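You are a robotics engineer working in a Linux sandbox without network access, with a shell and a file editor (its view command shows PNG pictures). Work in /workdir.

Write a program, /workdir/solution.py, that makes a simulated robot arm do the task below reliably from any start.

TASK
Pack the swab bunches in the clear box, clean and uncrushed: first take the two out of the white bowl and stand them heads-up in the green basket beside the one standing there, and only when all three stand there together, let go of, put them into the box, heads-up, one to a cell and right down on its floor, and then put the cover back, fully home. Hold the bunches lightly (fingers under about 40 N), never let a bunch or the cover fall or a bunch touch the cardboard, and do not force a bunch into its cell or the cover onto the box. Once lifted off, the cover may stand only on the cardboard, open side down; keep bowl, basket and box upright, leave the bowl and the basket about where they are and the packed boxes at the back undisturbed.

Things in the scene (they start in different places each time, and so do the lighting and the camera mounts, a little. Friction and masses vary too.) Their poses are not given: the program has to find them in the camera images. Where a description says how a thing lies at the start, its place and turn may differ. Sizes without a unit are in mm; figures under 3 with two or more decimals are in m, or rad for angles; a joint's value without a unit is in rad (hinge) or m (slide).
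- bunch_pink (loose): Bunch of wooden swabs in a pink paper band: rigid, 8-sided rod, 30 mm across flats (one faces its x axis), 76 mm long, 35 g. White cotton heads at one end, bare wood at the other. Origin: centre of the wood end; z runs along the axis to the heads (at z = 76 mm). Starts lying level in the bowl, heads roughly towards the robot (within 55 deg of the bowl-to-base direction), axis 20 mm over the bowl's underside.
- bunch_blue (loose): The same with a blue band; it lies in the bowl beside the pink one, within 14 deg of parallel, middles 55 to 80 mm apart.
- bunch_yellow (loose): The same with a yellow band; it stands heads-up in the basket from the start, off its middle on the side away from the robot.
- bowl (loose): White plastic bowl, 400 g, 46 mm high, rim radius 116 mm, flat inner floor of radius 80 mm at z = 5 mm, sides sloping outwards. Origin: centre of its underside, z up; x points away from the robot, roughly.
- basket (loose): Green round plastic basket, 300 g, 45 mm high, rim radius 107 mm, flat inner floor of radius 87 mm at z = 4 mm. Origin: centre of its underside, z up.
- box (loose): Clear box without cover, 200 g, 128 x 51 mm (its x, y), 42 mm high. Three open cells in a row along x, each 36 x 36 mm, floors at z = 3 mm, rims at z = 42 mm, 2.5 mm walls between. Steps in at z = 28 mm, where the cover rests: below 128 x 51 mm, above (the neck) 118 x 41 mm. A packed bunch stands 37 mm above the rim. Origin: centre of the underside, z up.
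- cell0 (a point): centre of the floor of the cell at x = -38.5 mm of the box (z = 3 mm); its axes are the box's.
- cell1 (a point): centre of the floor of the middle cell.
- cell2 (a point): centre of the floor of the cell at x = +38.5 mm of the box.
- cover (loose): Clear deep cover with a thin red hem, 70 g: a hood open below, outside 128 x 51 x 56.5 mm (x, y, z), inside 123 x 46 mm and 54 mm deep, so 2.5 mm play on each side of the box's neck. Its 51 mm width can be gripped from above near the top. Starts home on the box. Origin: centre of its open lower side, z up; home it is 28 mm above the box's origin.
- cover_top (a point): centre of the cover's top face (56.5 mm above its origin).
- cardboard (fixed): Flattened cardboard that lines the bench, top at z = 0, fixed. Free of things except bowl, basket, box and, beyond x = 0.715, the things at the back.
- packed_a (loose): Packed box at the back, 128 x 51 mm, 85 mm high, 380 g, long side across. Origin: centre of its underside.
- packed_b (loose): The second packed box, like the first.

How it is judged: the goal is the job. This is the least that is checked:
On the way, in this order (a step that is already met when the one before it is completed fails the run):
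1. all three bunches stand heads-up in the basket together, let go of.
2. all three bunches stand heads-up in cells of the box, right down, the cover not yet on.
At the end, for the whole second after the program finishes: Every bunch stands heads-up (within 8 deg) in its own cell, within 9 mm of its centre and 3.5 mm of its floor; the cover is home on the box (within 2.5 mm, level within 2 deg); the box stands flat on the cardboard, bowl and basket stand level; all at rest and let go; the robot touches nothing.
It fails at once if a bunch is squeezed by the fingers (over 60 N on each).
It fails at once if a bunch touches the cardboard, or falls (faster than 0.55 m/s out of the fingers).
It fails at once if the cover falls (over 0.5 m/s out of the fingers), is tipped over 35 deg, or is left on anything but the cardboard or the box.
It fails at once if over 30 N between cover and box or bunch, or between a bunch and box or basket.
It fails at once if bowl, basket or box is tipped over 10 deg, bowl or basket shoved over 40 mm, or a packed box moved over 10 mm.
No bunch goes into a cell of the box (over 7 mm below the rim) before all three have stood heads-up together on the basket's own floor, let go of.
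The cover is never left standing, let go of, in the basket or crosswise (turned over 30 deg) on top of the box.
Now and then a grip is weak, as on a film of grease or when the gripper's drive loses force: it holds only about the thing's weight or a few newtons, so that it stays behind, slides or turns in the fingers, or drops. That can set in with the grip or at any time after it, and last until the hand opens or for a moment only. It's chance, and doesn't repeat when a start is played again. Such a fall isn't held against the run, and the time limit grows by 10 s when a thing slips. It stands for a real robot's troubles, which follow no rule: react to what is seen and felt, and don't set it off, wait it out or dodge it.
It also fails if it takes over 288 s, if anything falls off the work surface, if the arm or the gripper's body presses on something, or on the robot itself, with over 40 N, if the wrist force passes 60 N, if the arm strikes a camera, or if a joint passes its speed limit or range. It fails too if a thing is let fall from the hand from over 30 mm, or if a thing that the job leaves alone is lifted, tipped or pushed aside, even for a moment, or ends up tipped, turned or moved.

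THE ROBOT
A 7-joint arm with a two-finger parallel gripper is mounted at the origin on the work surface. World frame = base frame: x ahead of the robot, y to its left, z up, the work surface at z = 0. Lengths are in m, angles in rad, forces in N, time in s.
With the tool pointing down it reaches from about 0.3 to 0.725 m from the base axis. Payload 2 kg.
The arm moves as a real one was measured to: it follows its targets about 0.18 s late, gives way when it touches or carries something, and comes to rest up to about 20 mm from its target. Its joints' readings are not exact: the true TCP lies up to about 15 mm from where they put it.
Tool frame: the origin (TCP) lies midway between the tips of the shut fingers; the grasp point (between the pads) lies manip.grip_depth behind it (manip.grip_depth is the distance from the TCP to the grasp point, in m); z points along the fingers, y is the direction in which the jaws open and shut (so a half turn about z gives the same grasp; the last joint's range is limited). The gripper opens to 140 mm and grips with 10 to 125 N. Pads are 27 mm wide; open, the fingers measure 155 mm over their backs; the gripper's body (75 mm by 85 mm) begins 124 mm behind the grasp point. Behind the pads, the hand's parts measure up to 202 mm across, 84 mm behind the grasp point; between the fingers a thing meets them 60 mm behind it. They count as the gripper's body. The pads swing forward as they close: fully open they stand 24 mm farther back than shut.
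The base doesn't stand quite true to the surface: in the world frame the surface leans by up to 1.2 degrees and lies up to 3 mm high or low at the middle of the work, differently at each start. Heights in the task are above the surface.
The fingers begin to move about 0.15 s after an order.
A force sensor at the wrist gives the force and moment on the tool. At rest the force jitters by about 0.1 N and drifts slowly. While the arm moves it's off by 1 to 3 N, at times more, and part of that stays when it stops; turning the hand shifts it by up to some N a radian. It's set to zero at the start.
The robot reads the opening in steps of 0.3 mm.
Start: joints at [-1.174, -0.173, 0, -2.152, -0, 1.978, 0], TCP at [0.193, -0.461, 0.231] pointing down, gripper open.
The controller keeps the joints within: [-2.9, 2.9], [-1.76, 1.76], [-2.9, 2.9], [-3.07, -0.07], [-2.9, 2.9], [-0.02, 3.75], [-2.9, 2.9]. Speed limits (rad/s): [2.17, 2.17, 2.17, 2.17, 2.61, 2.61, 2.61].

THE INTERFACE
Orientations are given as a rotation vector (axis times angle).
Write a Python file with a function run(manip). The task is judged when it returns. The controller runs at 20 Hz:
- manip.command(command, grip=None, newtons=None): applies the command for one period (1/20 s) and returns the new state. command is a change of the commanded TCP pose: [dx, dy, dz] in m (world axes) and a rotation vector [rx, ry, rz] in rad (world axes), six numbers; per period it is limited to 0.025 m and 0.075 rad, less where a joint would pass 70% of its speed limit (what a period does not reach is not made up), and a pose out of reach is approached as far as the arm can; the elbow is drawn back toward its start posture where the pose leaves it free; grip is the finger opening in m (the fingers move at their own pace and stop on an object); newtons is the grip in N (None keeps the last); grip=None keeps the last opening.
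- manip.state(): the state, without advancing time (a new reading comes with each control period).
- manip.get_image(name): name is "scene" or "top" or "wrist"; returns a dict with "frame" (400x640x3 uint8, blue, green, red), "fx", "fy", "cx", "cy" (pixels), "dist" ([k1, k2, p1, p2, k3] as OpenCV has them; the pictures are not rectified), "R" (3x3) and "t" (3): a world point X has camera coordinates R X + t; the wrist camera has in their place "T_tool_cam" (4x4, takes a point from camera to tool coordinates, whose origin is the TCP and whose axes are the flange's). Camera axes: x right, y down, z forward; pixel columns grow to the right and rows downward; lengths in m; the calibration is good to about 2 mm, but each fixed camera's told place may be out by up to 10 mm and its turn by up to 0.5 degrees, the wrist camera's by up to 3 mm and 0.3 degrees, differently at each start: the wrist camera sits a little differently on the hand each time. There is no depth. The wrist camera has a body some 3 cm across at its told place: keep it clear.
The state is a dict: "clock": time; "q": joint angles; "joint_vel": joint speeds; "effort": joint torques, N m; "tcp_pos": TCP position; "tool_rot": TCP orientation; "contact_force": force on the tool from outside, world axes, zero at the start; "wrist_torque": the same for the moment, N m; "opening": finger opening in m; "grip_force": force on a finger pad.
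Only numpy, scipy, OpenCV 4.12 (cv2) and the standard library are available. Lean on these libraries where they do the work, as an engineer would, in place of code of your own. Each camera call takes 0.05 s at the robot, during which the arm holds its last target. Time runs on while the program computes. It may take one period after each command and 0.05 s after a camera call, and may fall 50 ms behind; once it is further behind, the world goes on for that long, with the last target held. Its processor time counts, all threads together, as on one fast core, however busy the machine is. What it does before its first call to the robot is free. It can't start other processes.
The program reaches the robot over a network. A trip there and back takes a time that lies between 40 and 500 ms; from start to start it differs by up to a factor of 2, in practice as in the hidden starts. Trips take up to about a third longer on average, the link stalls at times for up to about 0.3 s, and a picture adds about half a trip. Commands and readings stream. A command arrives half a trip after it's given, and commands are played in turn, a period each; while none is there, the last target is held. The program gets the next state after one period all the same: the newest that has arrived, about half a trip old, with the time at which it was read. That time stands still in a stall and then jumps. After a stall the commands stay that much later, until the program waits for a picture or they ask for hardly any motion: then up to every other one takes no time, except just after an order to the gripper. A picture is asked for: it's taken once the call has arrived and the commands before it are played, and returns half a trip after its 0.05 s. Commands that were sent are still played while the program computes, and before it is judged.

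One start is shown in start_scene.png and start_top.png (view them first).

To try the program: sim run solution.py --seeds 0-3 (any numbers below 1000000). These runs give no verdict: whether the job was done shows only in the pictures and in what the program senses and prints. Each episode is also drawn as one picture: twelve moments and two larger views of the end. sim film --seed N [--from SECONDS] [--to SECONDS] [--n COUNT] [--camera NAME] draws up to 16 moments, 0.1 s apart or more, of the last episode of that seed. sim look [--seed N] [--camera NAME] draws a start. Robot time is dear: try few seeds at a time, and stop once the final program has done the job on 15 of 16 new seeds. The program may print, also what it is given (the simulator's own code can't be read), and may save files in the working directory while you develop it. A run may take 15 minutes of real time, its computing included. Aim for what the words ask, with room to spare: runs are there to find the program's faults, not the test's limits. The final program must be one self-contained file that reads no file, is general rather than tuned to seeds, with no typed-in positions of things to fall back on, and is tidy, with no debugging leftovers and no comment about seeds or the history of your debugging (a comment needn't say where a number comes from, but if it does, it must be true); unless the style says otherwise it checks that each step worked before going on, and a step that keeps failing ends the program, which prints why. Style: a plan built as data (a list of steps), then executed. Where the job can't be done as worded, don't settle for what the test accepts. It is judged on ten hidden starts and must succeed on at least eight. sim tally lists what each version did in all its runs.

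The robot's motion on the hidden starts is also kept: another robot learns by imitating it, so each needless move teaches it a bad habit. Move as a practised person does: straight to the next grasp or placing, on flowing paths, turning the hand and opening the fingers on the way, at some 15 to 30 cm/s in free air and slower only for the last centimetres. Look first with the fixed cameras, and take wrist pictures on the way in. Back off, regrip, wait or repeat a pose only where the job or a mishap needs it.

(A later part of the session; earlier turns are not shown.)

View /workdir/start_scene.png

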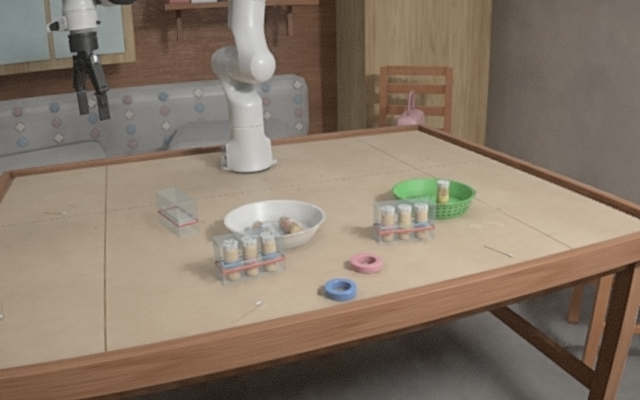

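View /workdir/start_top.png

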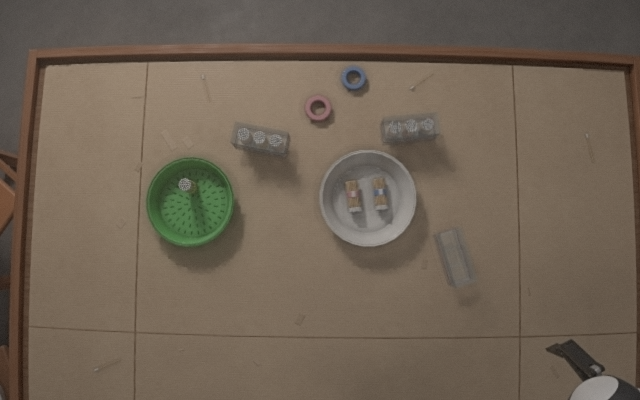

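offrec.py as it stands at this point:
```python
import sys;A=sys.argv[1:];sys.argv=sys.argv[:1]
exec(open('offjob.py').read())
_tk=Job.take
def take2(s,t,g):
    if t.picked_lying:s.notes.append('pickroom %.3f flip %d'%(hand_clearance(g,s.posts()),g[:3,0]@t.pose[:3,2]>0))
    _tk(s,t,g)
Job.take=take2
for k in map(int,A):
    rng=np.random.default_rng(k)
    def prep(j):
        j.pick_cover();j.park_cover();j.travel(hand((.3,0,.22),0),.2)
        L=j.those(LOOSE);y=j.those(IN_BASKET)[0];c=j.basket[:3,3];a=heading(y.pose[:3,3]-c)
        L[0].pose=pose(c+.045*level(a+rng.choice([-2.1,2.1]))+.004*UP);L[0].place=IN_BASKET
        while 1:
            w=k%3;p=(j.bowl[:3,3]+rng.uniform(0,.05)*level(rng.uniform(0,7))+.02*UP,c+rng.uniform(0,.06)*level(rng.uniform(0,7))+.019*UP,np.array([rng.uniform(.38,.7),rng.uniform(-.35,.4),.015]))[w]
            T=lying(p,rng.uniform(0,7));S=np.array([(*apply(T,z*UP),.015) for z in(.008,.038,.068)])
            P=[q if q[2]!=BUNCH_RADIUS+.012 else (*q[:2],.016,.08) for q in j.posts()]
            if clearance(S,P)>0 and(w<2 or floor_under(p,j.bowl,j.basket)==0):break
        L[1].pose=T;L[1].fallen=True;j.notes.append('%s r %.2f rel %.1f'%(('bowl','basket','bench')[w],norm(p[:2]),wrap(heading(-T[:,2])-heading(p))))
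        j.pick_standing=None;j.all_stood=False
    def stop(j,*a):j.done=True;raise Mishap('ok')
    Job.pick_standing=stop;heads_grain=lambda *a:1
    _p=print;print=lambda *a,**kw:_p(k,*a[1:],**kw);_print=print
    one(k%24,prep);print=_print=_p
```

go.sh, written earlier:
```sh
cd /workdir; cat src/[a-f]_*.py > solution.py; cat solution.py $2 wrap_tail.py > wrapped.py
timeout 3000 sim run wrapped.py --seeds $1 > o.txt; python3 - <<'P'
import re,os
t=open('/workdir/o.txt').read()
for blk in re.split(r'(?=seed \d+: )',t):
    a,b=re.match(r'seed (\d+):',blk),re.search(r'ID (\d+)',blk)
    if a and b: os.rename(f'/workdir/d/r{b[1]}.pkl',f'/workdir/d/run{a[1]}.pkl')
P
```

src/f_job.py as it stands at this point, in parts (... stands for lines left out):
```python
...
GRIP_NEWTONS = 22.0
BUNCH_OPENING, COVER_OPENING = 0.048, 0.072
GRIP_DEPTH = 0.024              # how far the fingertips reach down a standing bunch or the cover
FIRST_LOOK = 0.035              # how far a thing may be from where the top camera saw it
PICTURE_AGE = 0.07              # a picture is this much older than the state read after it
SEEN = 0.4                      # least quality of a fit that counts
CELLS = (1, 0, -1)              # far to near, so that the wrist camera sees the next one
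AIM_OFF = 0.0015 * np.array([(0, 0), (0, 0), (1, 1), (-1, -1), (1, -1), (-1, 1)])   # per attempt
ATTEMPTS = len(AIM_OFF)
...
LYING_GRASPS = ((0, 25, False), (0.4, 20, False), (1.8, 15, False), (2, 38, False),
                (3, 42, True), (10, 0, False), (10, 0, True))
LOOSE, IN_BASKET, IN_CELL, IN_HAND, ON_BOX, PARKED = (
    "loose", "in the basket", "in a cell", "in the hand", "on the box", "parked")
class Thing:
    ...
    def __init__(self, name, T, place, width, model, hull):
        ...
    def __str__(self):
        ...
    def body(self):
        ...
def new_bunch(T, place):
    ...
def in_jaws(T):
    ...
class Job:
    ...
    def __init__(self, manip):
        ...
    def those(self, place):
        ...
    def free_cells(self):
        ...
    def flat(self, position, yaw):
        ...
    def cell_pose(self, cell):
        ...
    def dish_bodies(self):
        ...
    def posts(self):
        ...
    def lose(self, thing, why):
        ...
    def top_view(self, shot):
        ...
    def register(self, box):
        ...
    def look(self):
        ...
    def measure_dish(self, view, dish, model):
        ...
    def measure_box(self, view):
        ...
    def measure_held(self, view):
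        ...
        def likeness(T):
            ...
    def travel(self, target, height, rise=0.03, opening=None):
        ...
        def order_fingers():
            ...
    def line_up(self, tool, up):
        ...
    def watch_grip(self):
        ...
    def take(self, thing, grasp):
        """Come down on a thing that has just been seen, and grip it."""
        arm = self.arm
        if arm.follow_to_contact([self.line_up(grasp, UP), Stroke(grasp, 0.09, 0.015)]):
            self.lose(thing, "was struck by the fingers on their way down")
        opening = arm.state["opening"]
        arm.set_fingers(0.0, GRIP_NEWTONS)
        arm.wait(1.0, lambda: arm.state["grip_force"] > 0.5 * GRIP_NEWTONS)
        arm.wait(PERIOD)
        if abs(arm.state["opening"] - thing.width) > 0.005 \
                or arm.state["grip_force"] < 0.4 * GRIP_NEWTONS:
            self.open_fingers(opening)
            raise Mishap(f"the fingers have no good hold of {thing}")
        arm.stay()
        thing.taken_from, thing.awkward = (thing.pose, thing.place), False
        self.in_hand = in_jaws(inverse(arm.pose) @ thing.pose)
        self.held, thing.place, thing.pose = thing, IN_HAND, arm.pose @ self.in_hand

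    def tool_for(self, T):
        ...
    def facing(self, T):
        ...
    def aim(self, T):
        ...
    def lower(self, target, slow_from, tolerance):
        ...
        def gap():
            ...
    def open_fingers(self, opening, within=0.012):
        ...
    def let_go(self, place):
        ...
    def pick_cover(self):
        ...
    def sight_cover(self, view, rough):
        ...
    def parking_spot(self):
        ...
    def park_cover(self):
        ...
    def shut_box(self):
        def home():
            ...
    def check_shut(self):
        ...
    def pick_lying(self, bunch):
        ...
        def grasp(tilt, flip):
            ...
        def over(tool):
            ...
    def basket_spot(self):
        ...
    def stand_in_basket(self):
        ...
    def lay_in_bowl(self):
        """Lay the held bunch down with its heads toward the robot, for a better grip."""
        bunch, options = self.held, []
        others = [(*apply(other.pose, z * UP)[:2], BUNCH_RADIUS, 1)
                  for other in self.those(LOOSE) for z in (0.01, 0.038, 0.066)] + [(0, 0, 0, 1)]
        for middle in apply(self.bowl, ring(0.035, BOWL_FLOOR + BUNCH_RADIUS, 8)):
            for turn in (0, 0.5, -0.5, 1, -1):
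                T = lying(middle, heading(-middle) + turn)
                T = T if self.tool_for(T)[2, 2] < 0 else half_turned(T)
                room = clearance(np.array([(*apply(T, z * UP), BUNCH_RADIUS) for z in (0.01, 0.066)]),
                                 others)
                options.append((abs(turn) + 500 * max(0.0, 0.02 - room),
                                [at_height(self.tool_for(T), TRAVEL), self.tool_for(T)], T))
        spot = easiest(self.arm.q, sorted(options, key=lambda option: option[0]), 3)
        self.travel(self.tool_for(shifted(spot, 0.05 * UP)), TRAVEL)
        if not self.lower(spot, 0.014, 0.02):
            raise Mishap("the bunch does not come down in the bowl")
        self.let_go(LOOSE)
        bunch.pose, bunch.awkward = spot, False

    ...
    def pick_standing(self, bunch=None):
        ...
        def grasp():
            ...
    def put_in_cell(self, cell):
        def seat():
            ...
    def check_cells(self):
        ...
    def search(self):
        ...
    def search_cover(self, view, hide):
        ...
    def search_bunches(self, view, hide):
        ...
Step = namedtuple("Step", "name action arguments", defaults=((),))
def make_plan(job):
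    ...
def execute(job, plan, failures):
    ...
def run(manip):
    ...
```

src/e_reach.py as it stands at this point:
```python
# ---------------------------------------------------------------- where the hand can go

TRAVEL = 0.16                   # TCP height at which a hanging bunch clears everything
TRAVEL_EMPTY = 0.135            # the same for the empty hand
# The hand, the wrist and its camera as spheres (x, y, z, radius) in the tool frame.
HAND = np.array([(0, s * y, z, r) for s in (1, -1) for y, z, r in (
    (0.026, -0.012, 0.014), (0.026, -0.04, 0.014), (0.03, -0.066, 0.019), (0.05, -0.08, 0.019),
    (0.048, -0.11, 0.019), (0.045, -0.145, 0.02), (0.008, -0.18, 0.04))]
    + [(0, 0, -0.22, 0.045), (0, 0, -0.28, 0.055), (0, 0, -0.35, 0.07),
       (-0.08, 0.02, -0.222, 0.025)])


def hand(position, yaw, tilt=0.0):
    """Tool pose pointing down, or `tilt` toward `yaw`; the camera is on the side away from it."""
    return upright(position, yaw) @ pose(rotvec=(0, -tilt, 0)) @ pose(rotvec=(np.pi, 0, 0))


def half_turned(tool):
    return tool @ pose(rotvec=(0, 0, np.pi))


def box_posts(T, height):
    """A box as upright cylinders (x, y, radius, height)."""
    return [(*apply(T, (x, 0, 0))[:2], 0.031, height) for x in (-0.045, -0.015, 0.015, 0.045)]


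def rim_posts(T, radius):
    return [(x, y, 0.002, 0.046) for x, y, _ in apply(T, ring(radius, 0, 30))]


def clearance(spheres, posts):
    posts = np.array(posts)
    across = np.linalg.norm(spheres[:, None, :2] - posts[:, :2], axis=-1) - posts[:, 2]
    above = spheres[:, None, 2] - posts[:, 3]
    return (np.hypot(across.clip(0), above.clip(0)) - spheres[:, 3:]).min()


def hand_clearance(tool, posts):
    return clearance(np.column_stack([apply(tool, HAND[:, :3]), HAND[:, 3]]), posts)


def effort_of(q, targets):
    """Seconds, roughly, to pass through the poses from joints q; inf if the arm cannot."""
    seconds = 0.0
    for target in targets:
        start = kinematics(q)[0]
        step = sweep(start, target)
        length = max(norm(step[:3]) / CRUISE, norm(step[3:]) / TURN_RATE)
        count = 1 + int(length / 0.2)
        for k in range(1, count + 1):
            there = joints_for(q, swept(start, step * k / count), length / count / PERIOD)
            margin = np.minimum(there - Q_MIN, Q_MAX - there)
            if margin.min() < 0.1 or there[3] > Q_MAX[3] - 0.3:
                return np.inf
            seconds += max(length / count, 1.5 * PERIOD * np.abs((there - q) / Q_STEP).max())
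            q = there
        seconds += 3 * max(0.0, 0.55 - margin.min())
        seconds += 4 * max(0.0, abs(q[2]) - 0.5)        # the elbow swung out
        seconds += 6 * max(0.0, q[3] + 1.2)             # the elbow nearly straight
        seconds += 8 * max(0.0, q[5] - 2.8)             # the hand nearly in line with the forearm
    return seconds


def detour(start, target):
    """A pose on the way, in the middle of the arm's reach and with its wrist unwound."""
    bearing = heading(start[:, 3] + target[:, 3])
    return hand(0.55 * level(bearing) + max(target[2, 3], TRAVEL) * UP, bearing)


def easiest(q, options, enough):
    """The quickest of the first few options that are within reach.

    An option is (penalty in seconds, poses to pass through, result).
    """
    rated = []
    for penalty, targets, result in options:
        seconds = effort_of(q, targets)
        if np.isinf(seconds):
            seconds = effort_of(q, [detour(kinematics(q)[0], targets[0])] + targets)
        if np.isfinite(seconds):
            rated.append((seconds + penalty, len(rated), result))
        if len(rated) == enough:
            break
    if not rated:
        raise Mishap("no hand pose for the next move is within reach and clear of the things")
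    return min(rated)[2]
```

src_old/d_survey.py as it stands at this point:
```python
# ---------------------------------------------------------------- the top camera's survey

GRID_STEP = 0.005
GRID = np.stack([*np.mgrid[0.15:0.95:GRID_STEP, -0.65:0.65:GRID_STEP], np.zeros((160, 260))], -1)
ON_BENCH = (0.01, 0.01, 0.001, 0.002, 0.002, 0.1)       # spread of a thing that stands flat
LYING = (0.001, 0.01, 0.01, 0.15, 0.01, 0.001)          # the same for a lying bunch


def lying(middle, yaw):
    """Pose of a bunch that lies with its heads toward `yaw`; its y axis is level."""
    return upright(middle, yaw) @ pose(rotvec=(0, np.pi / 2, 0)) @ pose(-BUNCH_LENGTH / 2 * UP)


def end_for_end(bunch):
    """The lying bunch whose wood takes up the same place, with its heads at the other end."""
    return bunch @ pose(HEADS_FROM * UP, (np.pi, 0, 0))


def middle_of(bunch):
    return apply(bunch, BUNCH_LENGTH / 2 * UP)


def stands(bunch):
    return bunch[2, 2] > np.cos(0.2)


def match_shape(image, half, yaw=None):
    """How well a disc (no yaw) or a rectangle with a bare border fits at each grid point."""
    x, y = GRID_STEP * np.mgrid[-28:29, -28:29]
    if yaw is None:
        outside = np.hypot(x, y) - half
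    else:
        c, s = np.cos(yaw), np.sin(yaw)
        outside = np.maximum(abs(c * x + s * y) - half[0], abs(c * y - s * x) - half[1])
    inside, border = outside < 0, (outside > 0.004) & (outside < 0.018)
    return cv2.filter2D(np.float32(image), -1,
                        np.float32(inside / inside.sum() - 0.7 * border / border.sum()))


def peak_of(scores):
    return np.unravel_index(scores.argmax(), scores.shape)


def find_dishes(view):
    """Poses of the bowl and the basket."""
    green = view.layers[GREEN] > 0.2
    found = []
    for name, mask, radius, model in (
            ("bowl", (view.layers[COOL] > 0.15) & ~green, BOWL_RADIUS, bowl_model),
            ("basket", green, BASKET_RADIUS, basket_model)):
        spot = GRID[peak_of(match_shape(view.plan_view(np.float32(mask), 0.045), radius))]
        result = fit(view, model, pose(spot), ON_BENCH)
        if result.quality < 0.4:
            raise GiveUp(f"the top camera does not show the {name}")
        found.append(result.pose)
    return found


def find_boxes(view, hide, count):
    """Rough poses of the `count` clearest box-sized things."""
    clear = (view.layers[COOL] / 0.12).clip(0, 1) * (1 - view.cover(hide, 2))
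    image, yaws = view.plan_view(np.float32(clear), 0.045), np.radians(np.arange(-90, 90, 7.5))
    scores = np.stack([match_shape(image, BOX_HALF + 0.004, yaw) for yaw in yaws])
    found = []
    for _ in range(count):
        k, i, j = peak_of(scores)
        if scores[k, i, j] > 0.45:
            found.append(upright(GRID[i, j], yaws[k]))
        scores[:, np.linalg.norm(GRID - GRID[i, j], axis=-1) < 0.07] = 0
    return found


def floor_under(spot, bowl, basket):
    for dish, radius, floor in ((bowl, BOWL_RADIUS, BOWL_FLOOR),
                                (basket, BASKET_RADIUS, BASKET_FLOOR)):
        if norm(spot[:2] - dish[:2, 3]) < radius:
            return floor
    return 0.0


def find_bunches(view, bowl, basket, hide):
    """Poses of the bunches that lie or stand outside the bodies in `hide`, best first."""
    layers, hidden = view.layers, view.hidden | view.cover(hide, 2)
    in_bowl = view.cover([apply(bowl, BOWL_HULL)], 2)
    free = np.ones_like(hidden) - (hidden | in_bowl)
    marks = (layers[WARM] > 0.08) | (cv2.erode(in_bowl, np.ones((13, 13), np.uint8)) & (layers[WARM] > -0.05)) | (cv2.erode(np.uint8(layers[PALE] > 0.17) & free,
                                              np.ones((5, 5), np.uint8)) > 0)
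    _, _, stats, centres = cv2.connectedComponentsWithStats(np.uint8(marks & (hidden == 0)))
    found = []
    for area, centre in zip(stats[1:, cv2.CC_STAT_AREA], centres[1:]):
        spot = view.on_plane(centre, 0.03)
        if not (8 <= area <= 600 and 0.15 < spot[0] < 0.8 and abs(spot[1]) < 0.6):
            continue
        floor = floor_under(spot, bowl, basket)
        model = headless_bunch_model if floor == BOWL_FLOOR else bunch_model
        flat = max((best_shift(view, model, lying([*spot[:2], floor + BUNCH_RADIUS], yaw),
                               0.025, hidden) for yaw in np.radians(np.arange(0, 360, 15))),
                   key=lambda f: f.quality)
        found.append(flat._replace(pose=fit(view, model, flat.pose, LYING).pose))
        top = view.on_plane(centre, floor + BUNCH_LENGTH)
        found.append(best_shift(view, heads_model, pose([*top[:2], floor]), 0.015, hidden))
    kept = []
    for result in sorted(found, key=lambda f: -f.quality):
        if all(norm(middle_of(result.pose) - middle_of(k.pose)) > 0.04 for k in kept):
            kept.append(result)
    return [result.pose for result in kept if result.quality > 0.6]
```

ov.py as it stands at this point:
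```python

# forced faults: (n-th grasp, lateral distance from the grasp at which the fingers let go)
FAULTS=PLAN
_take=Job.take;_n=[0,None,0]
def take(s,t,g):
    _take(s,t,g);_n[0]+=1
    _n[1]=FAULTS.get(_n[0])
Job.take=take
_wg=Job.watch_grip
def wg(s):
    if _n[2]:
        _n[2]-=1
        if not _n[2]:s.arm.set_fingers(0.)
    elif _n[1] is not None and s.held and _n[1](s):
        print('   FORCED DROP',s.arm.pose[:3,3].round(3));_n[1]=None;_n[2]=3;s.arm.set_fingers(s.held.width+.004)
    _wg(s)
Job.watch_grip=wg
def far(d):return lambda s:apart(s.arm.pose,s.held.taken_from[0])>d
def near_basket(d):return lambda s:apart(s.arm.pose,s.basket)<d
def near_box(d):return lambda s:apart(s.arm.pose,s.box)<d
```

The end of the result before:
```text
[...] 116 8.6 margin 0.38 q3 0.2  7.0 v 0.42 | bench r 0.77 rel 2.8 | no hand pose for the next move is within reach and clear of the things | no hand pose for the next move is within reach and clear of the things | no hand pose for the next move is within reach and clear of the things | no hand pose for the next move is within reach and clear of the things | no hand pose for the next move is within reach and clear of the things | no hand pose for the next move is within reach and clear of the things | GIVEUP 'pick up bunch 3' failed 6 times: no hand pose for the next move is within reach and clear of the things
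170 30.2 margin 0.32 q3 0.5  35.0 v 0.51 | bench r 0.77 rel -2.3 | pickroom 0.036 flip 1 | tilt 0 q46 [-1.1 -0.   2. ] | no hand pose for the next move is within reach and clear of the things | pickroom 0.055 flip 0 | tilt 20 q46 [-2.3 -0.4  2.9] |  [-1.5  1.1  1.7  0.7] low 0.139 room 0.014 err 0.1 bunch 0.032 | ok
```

```bash
cd /workdir && python3 - <<'P'
def sub(f,a,b):
    t=open(f).read();assert t.count(a)==1,(f,a,t.count(a));open(f,'w').write(t.replace(a,b))
A,B,C,D,E,F=['src/'+x for x in('a_head.py','b_arm.py','c_vision.py','d_survey.py','e_reach.py','f_job.py')]
sub(F,"bunch.pose, bunch.awkward = spot, False","bunch.pose, bunch.fallen = spot, False")
sub(F,"        self.let_go(LOOSE)\n        bunch.pose, bunch.fallen = spot, False","        self.let_go(LOOSE)\n        bunch.pose, bunch.fallen, bunch.awkward = lying(middle_of(spot), heading(spot[:, 2])), False, False")
sub(F,"        thing.taken_from, thing.awkward = (thing.pose, thing.place), False\n","        thing.taken_from, thing.awkward = (thing.pose, thing.place), False\n")
sub(E,"        seconds += 6 * max(0.0, q[3] + 1.2)","        seconds += 4 * max(0.0, abs(q[4]) - 1.3)        # the forearm rolled over\n        seconds += 6 * max(0.0, q[3] + 1.2)")
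P
cat > t25.py <<'E'
exec(open('dev.py').read())
for seed in (0,1,2,3,4,5,7,8,9,12,13,14,20):
    G,L,V=load(seed)
    print(seed,[(round(float(heads_grain(V[f[0]],f[6])),3),round(float(heads_grain(V[f[0]],end_for_end(f[6]))),3)) for f in G['fits'] if f[1]=='headless_bunch_model' and f[0]>=0 and V[f[0]]])
E
timeout 100 python3 t25.py; echo 155 142 108 145 163 110 111 132 | OMP_NUM_THREADS=1 timeout 1500 xargs -P 4 -n 2 python3 offrec.py | sed 's/place q//;s/elbow.*jt//'
sed 's/^FAULTS=PLAN//' ov.py > ov1.py; echo "FAULTS={1:far(.04),5:far(.17),9:near_box(.03)}" >> ov1.py; time bash go.sh 6,10 ov1.py; grep -v "fit \(bowl\|basket\|open\)" o.txt
```

```text
0 [(0.136, 0.012), (0.149, 0.009)]
1 [(0.135, 0.008), (0.076, 0.013), (0.092, 0.005)]
2 [(0.163, 0.007), (0.191, 0.012)]
3 [(0.119, 0.017), (0.141, 0.011)]
4 [(0.164, 0.007), (0.137, 0.006)]
5 [(0.168, 0.01), (0.13, 0.007)]
7 [(0.141, 0.014), (0.152, 0.012)]
8 [(0.162, 0.005), (0.196, 0.007), (0.199, 0.017)]
9 [(0.145, 0.013), (0.103, 0.009)]
12 [(0.14, 0.011), (0.139, 0.014)]
13 [(0.138, 0.011), (0.131, 0.009)]
14 [(0.124, 0.009), (0.102, 0.008), (0.077, 0.004)]
20 [(0.154, 0.013), (0.143, 0.009)]
155 28.1 margin 0.21 q3 0.3  29.0 v 0.51 | bench r 0.64 rel -3.1 | pickroom 0.028 flip 1 | tilt 0 q46 [-1.8 -0.   2.3] | no hand pose for the next move is within reach and clear of the things | pickroom 0.030 flip 0 | tilt 20 q46 [-2.4  0.6  2.9] |  [-1.7 -0.9  1.6 -0.6] low 0.137 room 0.015 err 0.1 bunch 0.026 | ok
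111 28.5 margin 0.31 q3 0.5  29.0 v 0.51 | bowl r 0.53 rel -3.1 | pickroom 0.056 flip 1 | tilt 0 q46 [-2.2 -0.1  2.5] | no hand pose for the next move is within reach and clear of the things | pickroom 0.053 flip 0 | tilt 20 q46 [-2.5 -0.7  2.9] |  [-1.9 -0.9  1.7 -0.6] low 0.138 room 0.014 err 0.1 bunch 0.027 | ok
108 29.1 margin 0.27 q3 0.6  36.0 v 0.52 | bowl r 0.52 rel 3.0 | pickroom 0.033 flip 1 | tilt 0 q46 [-2.3 -0.   2.5] | no hand pose for the next move is within reach and clear of the things | pickroom 0.042 flip 0 | tilt 20 q46 [-2.6  0.9  2.9] |  [-1.2 -0.9  1.5 -0.8] low 0.138 room 0.014 err 0.2 bunch 0.031 | ok
163 30.5 margin 0.3 q3 0.6  40.0 v 0.6 | basket r 0.55 rel 3.0 | the path leaves the arm's reach | pickroom -0.018 flip 1 | tilt 0 q46 [-2.1 -0.1  2.5] | no hand pose for the next move is within reach and clear of the things | pickroom 0.039 flip 0 | tilt 20 q46 [-2.3  0.5  2.9] |  [-1.5 -0.8  1.4 -0.6] low 0.139 room 0.014 err 0.0 bunch 0.035 | ok
132 28.4 margin 0.29 q3 0.3  30.0 v 0.51 | bowl r 0.52 rel -2.8 | pickroom 0.028 flip 1 | tilt 0 q46 [-2.3 -0.   2.5] | no hand pose for the next move is within reach and clear of the things | pickroom 0.043 flip 0 | tilt 20 q46 [-2.6 -0.8  2.9] |  [-1.3  0.7  1.5  0.8] low 0.139 room 0.012 err 0.3 bunch 0.023 | ok
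142 31.0 margin 0.31 q3 0.7  38.0 v 0.52 | basket r 0.63 rel 3.0 | pickroom -0.019 flip 1 | tilt 0 q46 [-1.8 -0.1  2.3] | no hand pose for the next move is within reach and clear of the things | pickroom 0.046 flip 0 | tilt 20 q46 [-2.4  0.6  2.9] |  [-1.3 -0.9  1.5 -0.7] low 0.138 room 0.014 err 0.1 bunch 0.038 | ok
110 29.3 margin 0.25 q3 0.3  32.0 v 0.51 | bench r 0.72 rel 2.2 | pickroom 0.055 flip 1 | tilt 0 q46 [-1.4  0.   2.2] | no hand pose for the next move is within reach and clear of the things | pickroom 0.039 flip 0 | tilt 20 q46 [-2.5  0.8  2.9] |  [-1.7  0.9  1.7  0.6] low 0.139 room 0.015 err 0.2 bunch 0.028 | ok
145 29.9 margin 0.3 q3 0.5  31.0 v 0.52 | basket r 0.59 rel 2.9 | pickroom -0.019 flip 1 | tilt 0 q46 [-2.  -0.1  2.4] | no hand pose for the next move is within reach and clear of the things | pickroom 0.042 flip 0 | tilt 20 q46 [-2.3  0.5  2.9] |  [-1.8  0.9  1.8  0.7] low 0.138 room 0.008 err 0.1 bunch 0.019 | ok
seed 6: ran (69.68 s, 3.25 s of it while the program computed)
  peaks (forces smoothed over 0.04 s; joint_speed as a share of its limit): {'wrist_N': 5.92, 'joint_speed': 0.51}
  printed:
       0.0 s  lift the cover
          fit cover_model 0.88 [  2.    1.9   3.7   3.1   4.8 -13.8]
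       4.7 s  stand the cover on the cardboard
       FORCED DROP [ 0.576 -0.168  0.102]
          fit cover_model 0.6 [  0.   -0.3  -2.5  -1.9 -13.1   0.3]
          fit cover_model 0.82 [ 1.2 -0.6 -1.7 -0.6  3.9  0.9]
          fit cover_model 0.83 [ 1.  -0.7  1.7 -0.3  6.6  0.8]
          fit cover_model 0.6 [  0.   -0.3  -2.5  -1.9 -13.1   0.3]
          fit cover_model 0.53 [-0.6 -0.4 -1.9 -0.5 -7.7 -1.9]
          fit cover_model 0.54 [ -0.1   0.1  -4.2  -3.  -10.1  -0.1]
              the cover has slipped out of the fingers
       6.4 s  search for the cover
          fit <lambda> 0.24 [ 8.3 -2.2 -0.   0.   0.  67.4]
          fit bunch_model 0.2 [-0.1  1.7 -0.3 19.6 -0.7 -0. ]
          fit headless_bunch_model 0.78 [ -0.   -3.5   1.3 -21.7  -0.   -0. ]
          fit headless_bunch_model 1.0 [-0.1  1.2  1.2 53.2  0.2  0. ]
          fit headless_bunch_model 0.81 [ -0.    0.1  -1.3 -12.5  -0.1   0. ]
          fit headless_bunch_model 1.0 [-0.   1.3  0.9 61.8  1.3  0. ]
          fit bunch_model 0.0 [0. 0. 0. 0. 0. 0.]
          fit bunch_model 0.32 [ -0.   -2.5   0.6 -65.3   0.1  -0. ]
          fit bunch_model 0.0 [ 0.  0. -0. -0.  0.  0.]
       8.7 s  pick up bunch 2
          fit headless_bunch_model 0.55 [-2.8  2.   1.6 69.5 12.2  0. ]
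      13.7 s  stand bunch 2 in the basket
          fit bunch_model 0.46 [ 0.4 -0.2 -1.6  0.8  3.5 -0. ]
          fit bunch_model 0.46 [ 0.4 -0.2 -1.6  0.8  3.5 -0. ]
          fit bunch_model 0.49 [ 3.4 -0.  -3.2 -0.8  1.1 -0. ]
          fit bunch_model 0.46 [ 4.6  0.3 -2.  -1.4  4.8  0. ]
          fit bunch_model 0.39 [-2.7 -0.2  1.6 -0.6 21.9 -0. ]
          fit bunch_model 0.27 [-0.9 -0.3 -1.3  0.6 45.5 -0. ]
          down True [0.2 1.1 2.4] open 28.8 21.8
      18.9 s  pick up bunch 3
          fit headless_bunch_model 0.88 [-2.2  1.1 -0.6 -2.8 15.9 -0. ]
      24.1 s  stand bunch 3 in the basket
          fit bunch_model 0.69 [ 1.4  0.2 -3.7 -0.1 -0.4  0. ]
          down True [ 1.7 -0.5  2.4] open 28.8 22.6
      29.2 s  take a bunch for cell 2
          fit heads_model 0.89 [-3.   3.8 -0.2  0.  -0.   0. ]
          fit heads_model 0.91 [ 0.8 -1.7 -0.2  0.  -0.  -0. ]
          fit heads_model 0.79 [ 1.  -1.4 -0.1  0.   0.   0. ]
      33.6 s  put a bunch in cell 2
          fit bunch_model 0.58 [-0.4 -0.  -0.7  0.4 -0.6  0. ]
          down True [-0.6 -0.5 -0.6] open 28.5 31.1
      38.6 s  take a bunch for cell 1
          fit heads_model 0.68 [-0.4 -0.6 -0.2  0.  -0.  -0. ]
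      42.3 s  put a bunch in cell 1
       FORCED DROP [ 0.581 -0.116  0.161]
          fit bunch_model 0.4 [ 0.6 -0.4  1.6  0.5  1.3 -0. ]
              the bunch has slipped out of the fingers
      44.9 s  search for the bunch
          fit bunch_model 0.29 [ -0.1   1.5  -0.7 -94.6  -1.7  -0. ]
          fit bunch_model 0.29 [  -0.1   -1.7    0.2 -100.6   -1.7   -0. ]
          fit bunch_model 0.15 [ -0.   -4.3   1.9 -50.7   1.4  -0. ]
          fit bunch_model 0.27 [ -0.   -4.2  -1.2 -22.4   0.5  -0. ]
          fit bunch_model 0.0 [ 0.  0.  0. -0.  0.  0.]
      47.6 s  take a bunch for cell 0
          fit heads_model 0.64 [ 2.5 -1.  -0.1  0.   0.   0. ]
      51.7 s  put a bunch in cell 0
          fit bunch_model 0.5 [ 0.5  0.1 -1.4  0.2 -3.4  0. ]
          down True [-0.1  0.  -1.7] open 29.1 23.9
      57.0 s  check the cells
      58.1 s  pick up the cover
          fit cover_model 0.0 [ 0. -0.  0.  0.  0. -0.]
          fit cover_model 0.0 [ 0. -0.  0.  0.  0. -0.]
          fit cover_model 0.0 [-0.  0.  0.  0.  0. -0.]
          fit cover_model 0.0 [ 0.  0.  0.  0.  0. -0.]
          fit cover_model 0.0 [ 0.  0.  0.  0.  0. -0.]
              the cover is not where it was
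      60.0 s  search for the cover
          fit <lambda> 0.42 [-2.2 -6.5  0.  -0.   0.  36.6]
          fit bunch_model 0.3 [ -0.1   0.6  -1.  -81.9  -0.2  -0. ]
          fit bunch_model 0.29 [ -0.1  -4.   -0.4 -79.9  -1.   -0. ]
          fit bunch_model 0.23 [-0.1 -2.1  0.  83.2 -4.1 -0. ]
          fit bunch_model 0.38 [   0.    -9.8   -0.1 -132.2    0.3   -0. ]
          fit bunch_model 0.0 [ 0.  0.  0. -0.  0.  0.]
              the top camera does not show three bunches
      62.4 s  search for the cover
          fit <lambda> 0.42 [-1.9 -6.8  0.   0.   0.1  0. ]
          fit bunch_model 0.28 [ -0.1   0.9  -0.7 -86.5  -1.2  -0. ]
          fit bunch_model 0.28 [ -0.   -3.5  -0.2 -63.4  -0.9   0. ]
          fit bunch_model 0.24 [ -0.1  12.8   2.3 -47.   -3.9  -0. ]
          fit bunch_model 0.34 [  -0.     1.4   -2.  -244.7    0.2   -0. ]
          fit bunch_model 0.0 [ 0.  0.  0. -0.  0. -0.]
              the top camera does not show three bunches
      63.5 s  search for the cover
          fit <lambda> 0.4 [-0.9 -6.5  0.  -0.   0.1 -8.3]
          fit bunch_model 0.29 [  -0.1   -1.8   -0.3 -111.5   -1.3    0. ]
          fit bunch_model 0.29 [ -0.1  -4.   -0.  -82.9  -1.4  -0. ]
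          fit bunch_model 0.23 [-0.1 -2.2 -0.5 94.4 -4.  -0. ]
          fit bunch_model 0.34 [  -0.     0.3   -2.1 -258.7   -1.1    0. ]
          fit bunch_model 0.0 [ 0. -0.  0. -0. -0.  0.]
              the top camera does not show three bunches
      64.6 s  search for the cover
          fit <lambda> 0.41 [-0.6 -6.4  0.   0.   0.  24.6]
          fit bunch_model 0.28 [  -0.1   -2.    -0.5 -138.7   -2.3   -0. ]
          fit bunch_model 0.29 [  -0.1   -6.6    0.1 -127.8   -2.4   -0. ]
          fit bunch_model 0.28 [ -0.1  -2.2  -0.4 106.2  -3.9  -0. ]
          fit bunch_model 0.2 [   0.    -8.1   -0.8 -159.2   -0.2    0. ]
          fit bunch_model 0.0 [ 0.  0.  0.  0.  0. -0.]
              the top camera does not show three bunches
      65.7 s  search for the cover
          fit <lambda> 0.48 [-1.2 -5.8 -0.  -0.   0.1 54.5]
          fit bunch_model 0.27 [  -0.    -1.5   -0.9 -131.4    1.3   -0. ]
          fit bunch_model 0.28 [  -0.    -6.9   -0.6 -137.     1.8   -0. ]
          fit bunch_model 0.27 [-0.2 12.3  1.7 59.7 -4.3 -0. ]
          fit bunch_model 0.33 [  -0.    -1.3    1.2 -108.3   -0.3    0. ]
          fit bunch_model 0.0 [ 0.  0.  0.  0.  0. -0.]
              the top camera does not show three bunches
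      66.7 s  search for the cover
          fit <lambda> 0.46 [-1.6 -6.1  0.   0.  -0.  92.3]
          fit bunch_model 0.27 [  -0.    -0.8   -0.7 -115.5    0.8   -0. ]
          fit bunch_model 0.28 [  -0.    -4.8   -0.4 -100.2    0.8   -0. ]
          fit bunch_model 0.23 [-0.1  8.5 -0.  28.6 -4.5 -0. ]
          fit bunch_model 0.16 [-0.1  7.1  1.6 40.9 -0.3 -0. ]
          fit bunch_model 0.0 [ 0.  0.  0.  0.  0. -0.]
              the top camera does not show three bunches
    Stopped: 'search for the cover' failed 6 times: the top camera does not show three bunches.
    ID 75797543
seed 10: ran (53.84 s, 1.54 s of it while the program computed)
  peaks (forces smoothed over 0.04 s; joint_speed as a share of its limit): {'wrist_N': 8.29, 'joint_speed': 0.44}
  printed:
       0.0 s  lift the cover
          fit cover_model 0.81 [ -1.   -4.5   2.3  -3.   -0.9 -16.4]
       4.7 s  stand the cover on the cardboard
       FORCED DROP [ 0.591 -0.242  0.106]
          fit cover_model 0.0 [ 0.  0.  0.  0.  0. -0.]
          fit cover_model 0.14 [ 0.9  0.1  1.  -0.1  3.2  0.3]
          fit cover_model 0.13 [ 1.5 -0.   0.9 -0.1  6.   0.5]
          fit cover_model 0.12 [ 0.5 -0.2  2.6 -0.2  6.6  0.6]
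          fit cover_model 0.13 [ 1.2 -0.1  1.4 -0.3  6.1  0.3]
          fit cover_model 0.13 [ 0.5 -0.1  2.3 -0.2 -1.4 -0.1]
              the cover has slipped out of the fingers
       6.5 s  search for the cover
          fit <lambda> 0.28 [  -1.4    2.8   -0.    -0.1   -0.1 -254.4]
          fit bunch_model 0.19 [ -0.   -1.7   0.1 -12.3  -0.6   0. ]
          fit headless_bunch_model 0.92 [0.  1.2 0.2 3.8 1.5 0. ]
          fit headless_bunch_model 0.8 [-0.   5.5  2.8 89.7  0.1  0. ]
          fit headless_bunch_model 0.92 [-0.  -1.2  2.7  0.5  0.5 -0. ]
          fit headless_bunch_model 0.78 [-0.   3.7 -0.7 86.8 -0.7 -0. ]
       9.0 s  pick up bunch 2
          fit headless_bunch_model 0.64 [-2.3  2.1  1.4 24.3 18.7  0. ]
      13.9 s  stand bunch 2 in the basket
          fit bunch_model 0.68 [ 2.4 -0.  -2.   0.5 11.5 -0. ]
          down True [ 0.3  2.7 -1.4] open 28.8 21.9
      19.2 s  pick up bunch 3
          fit headless_bunch_model 0.84 [-1.5  0.2 -0.3 -6.7 14.7 -0. ]
      24.4 s  stand bunch 3 in the basket
          fit bunch_model 0.6 [ 0.6 -0.1 -1.2 -0.5 -1.1 -0. ]
          down True [0.8 1.  0.9] open 28.8 21.8
      29.3 s  take a bunch for cell 2
          fit heads_model 0.89 [ 0.6  0.9 -0.3  0.  -0.   0. ]
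          fit heads_model 0.82 [ 4.  -0.7 -0.2  0.  -0.   0. ]
          fit heads_model 0.79 [2.3 2.9 0.1 0.  0.  0. ]
      33.9 s  put a bunch in cell 2
          fit bunch_model 0.58 [ 0.4  0.  -0.5  0.2 -2.8  0. ]
          down True [-1.1  0.6 -3.6] open 28.8 23.7
      39.0 s  take a bunch for cell 1
          fit heads_model 0.64 [ 0.3  0.2 -0.2  0.  -0.   0. ]
      42.5 s  put a bunch in cell 1
       FORCED DROP [ 0.603 -0.137  0.158]
          fit bunch_model 0.0 [-0. -0.  0.  0. -0. -0.]
              the bunch has slipped out of the fingers
      44.8 s  search for the bunch
          fit bunch_model 0.19 [ -0.   -5.3   3.  -37.6  -1.4   0. ]
          fit bunch_model 0.32 [ 0.  -1.3  2.  32.2 -0.7 -0. ]
          fit bunch_model 0.28 [  0.   -0.8  -2.  -93.8  -1.2   0. ]
              the top camera does not show three bunches
      47.4 s  search for the bunch
          fit bunch_model 0.15 [-0.   4.   2.4 75.4 -1.3 -0. ]
          fit bunch_model 0.25 [ -0.    1.6  -0.5 -20.6  -0.    0. ]
          fit bunch_model 0.3 [  -0.    -1.4    1.9 -140.3    0.3   -0. ]
              the top camera does not show three bunches
      48.4 s  search for the bunch
          fit bunch_model 0.15 [-0.   3.2  2.  51.  -1.3 -0. ]
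          fit bunch_model 0.29 [ 0.  -0.3  1.8 27.3 -0.  -0. ]
          fit bunch_model 0.28 [  -0.    -1.3   -1.9 -134.6    0.4    0. ]
              the top camera does not show three bunches
      49.3 s  search for the bunch
          fit bunch_model 0.15 [ -0.    5.4   2.2 100.2  -1.3  -0. ]
          fit bunch_model 0.27 [ 0.   1.   2.  72.9 -0.9 -0. ]
          fit bunch_model 0.28 [  -0.    -2.6   -2.4 -144.     0.     0. ]
              the top camera does not show three bunches
      50.2 s  search for the bunch
          fit bunch_model 0.16 [-0.   5.   1.9 95.5 -1.3 -0. ]
          fit bunch_model 0.28 [ 0.  -0.6  1.9 27.1 -0.5 -0. ]
          fit bunch_model 0.28 [  -0.1  -12.7    2.9 -231.6    0.1   -0. ]
              the top camera does not show three bunches
      51.2 s  search for the bunch
          fit bunch_model 0.16 [-0.   2.2  2.  35.3 -1.4 -0. ]
          fit bunch_model 0.32 [ 0.  -1.4  1.5 15.5 -0.5 -0. ]
          fit bunch_model 0.32 [  -0.    -2.9   -2.8 -164.3    0.6   -0. ]
              the top camera does not show three bunches
    Stopped: 'search for the bunch' failed 6 times: the top camera does not show three bunches.
    ID 76555064
seed 6 drawn, picture: /workdir/pics/film_52_6.png
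seed 10 drawn, picture: /workdir/pics/film_52_10.png
2 run

real	1m26.606s
user	0m0.041s
sys	0m0.020s
```

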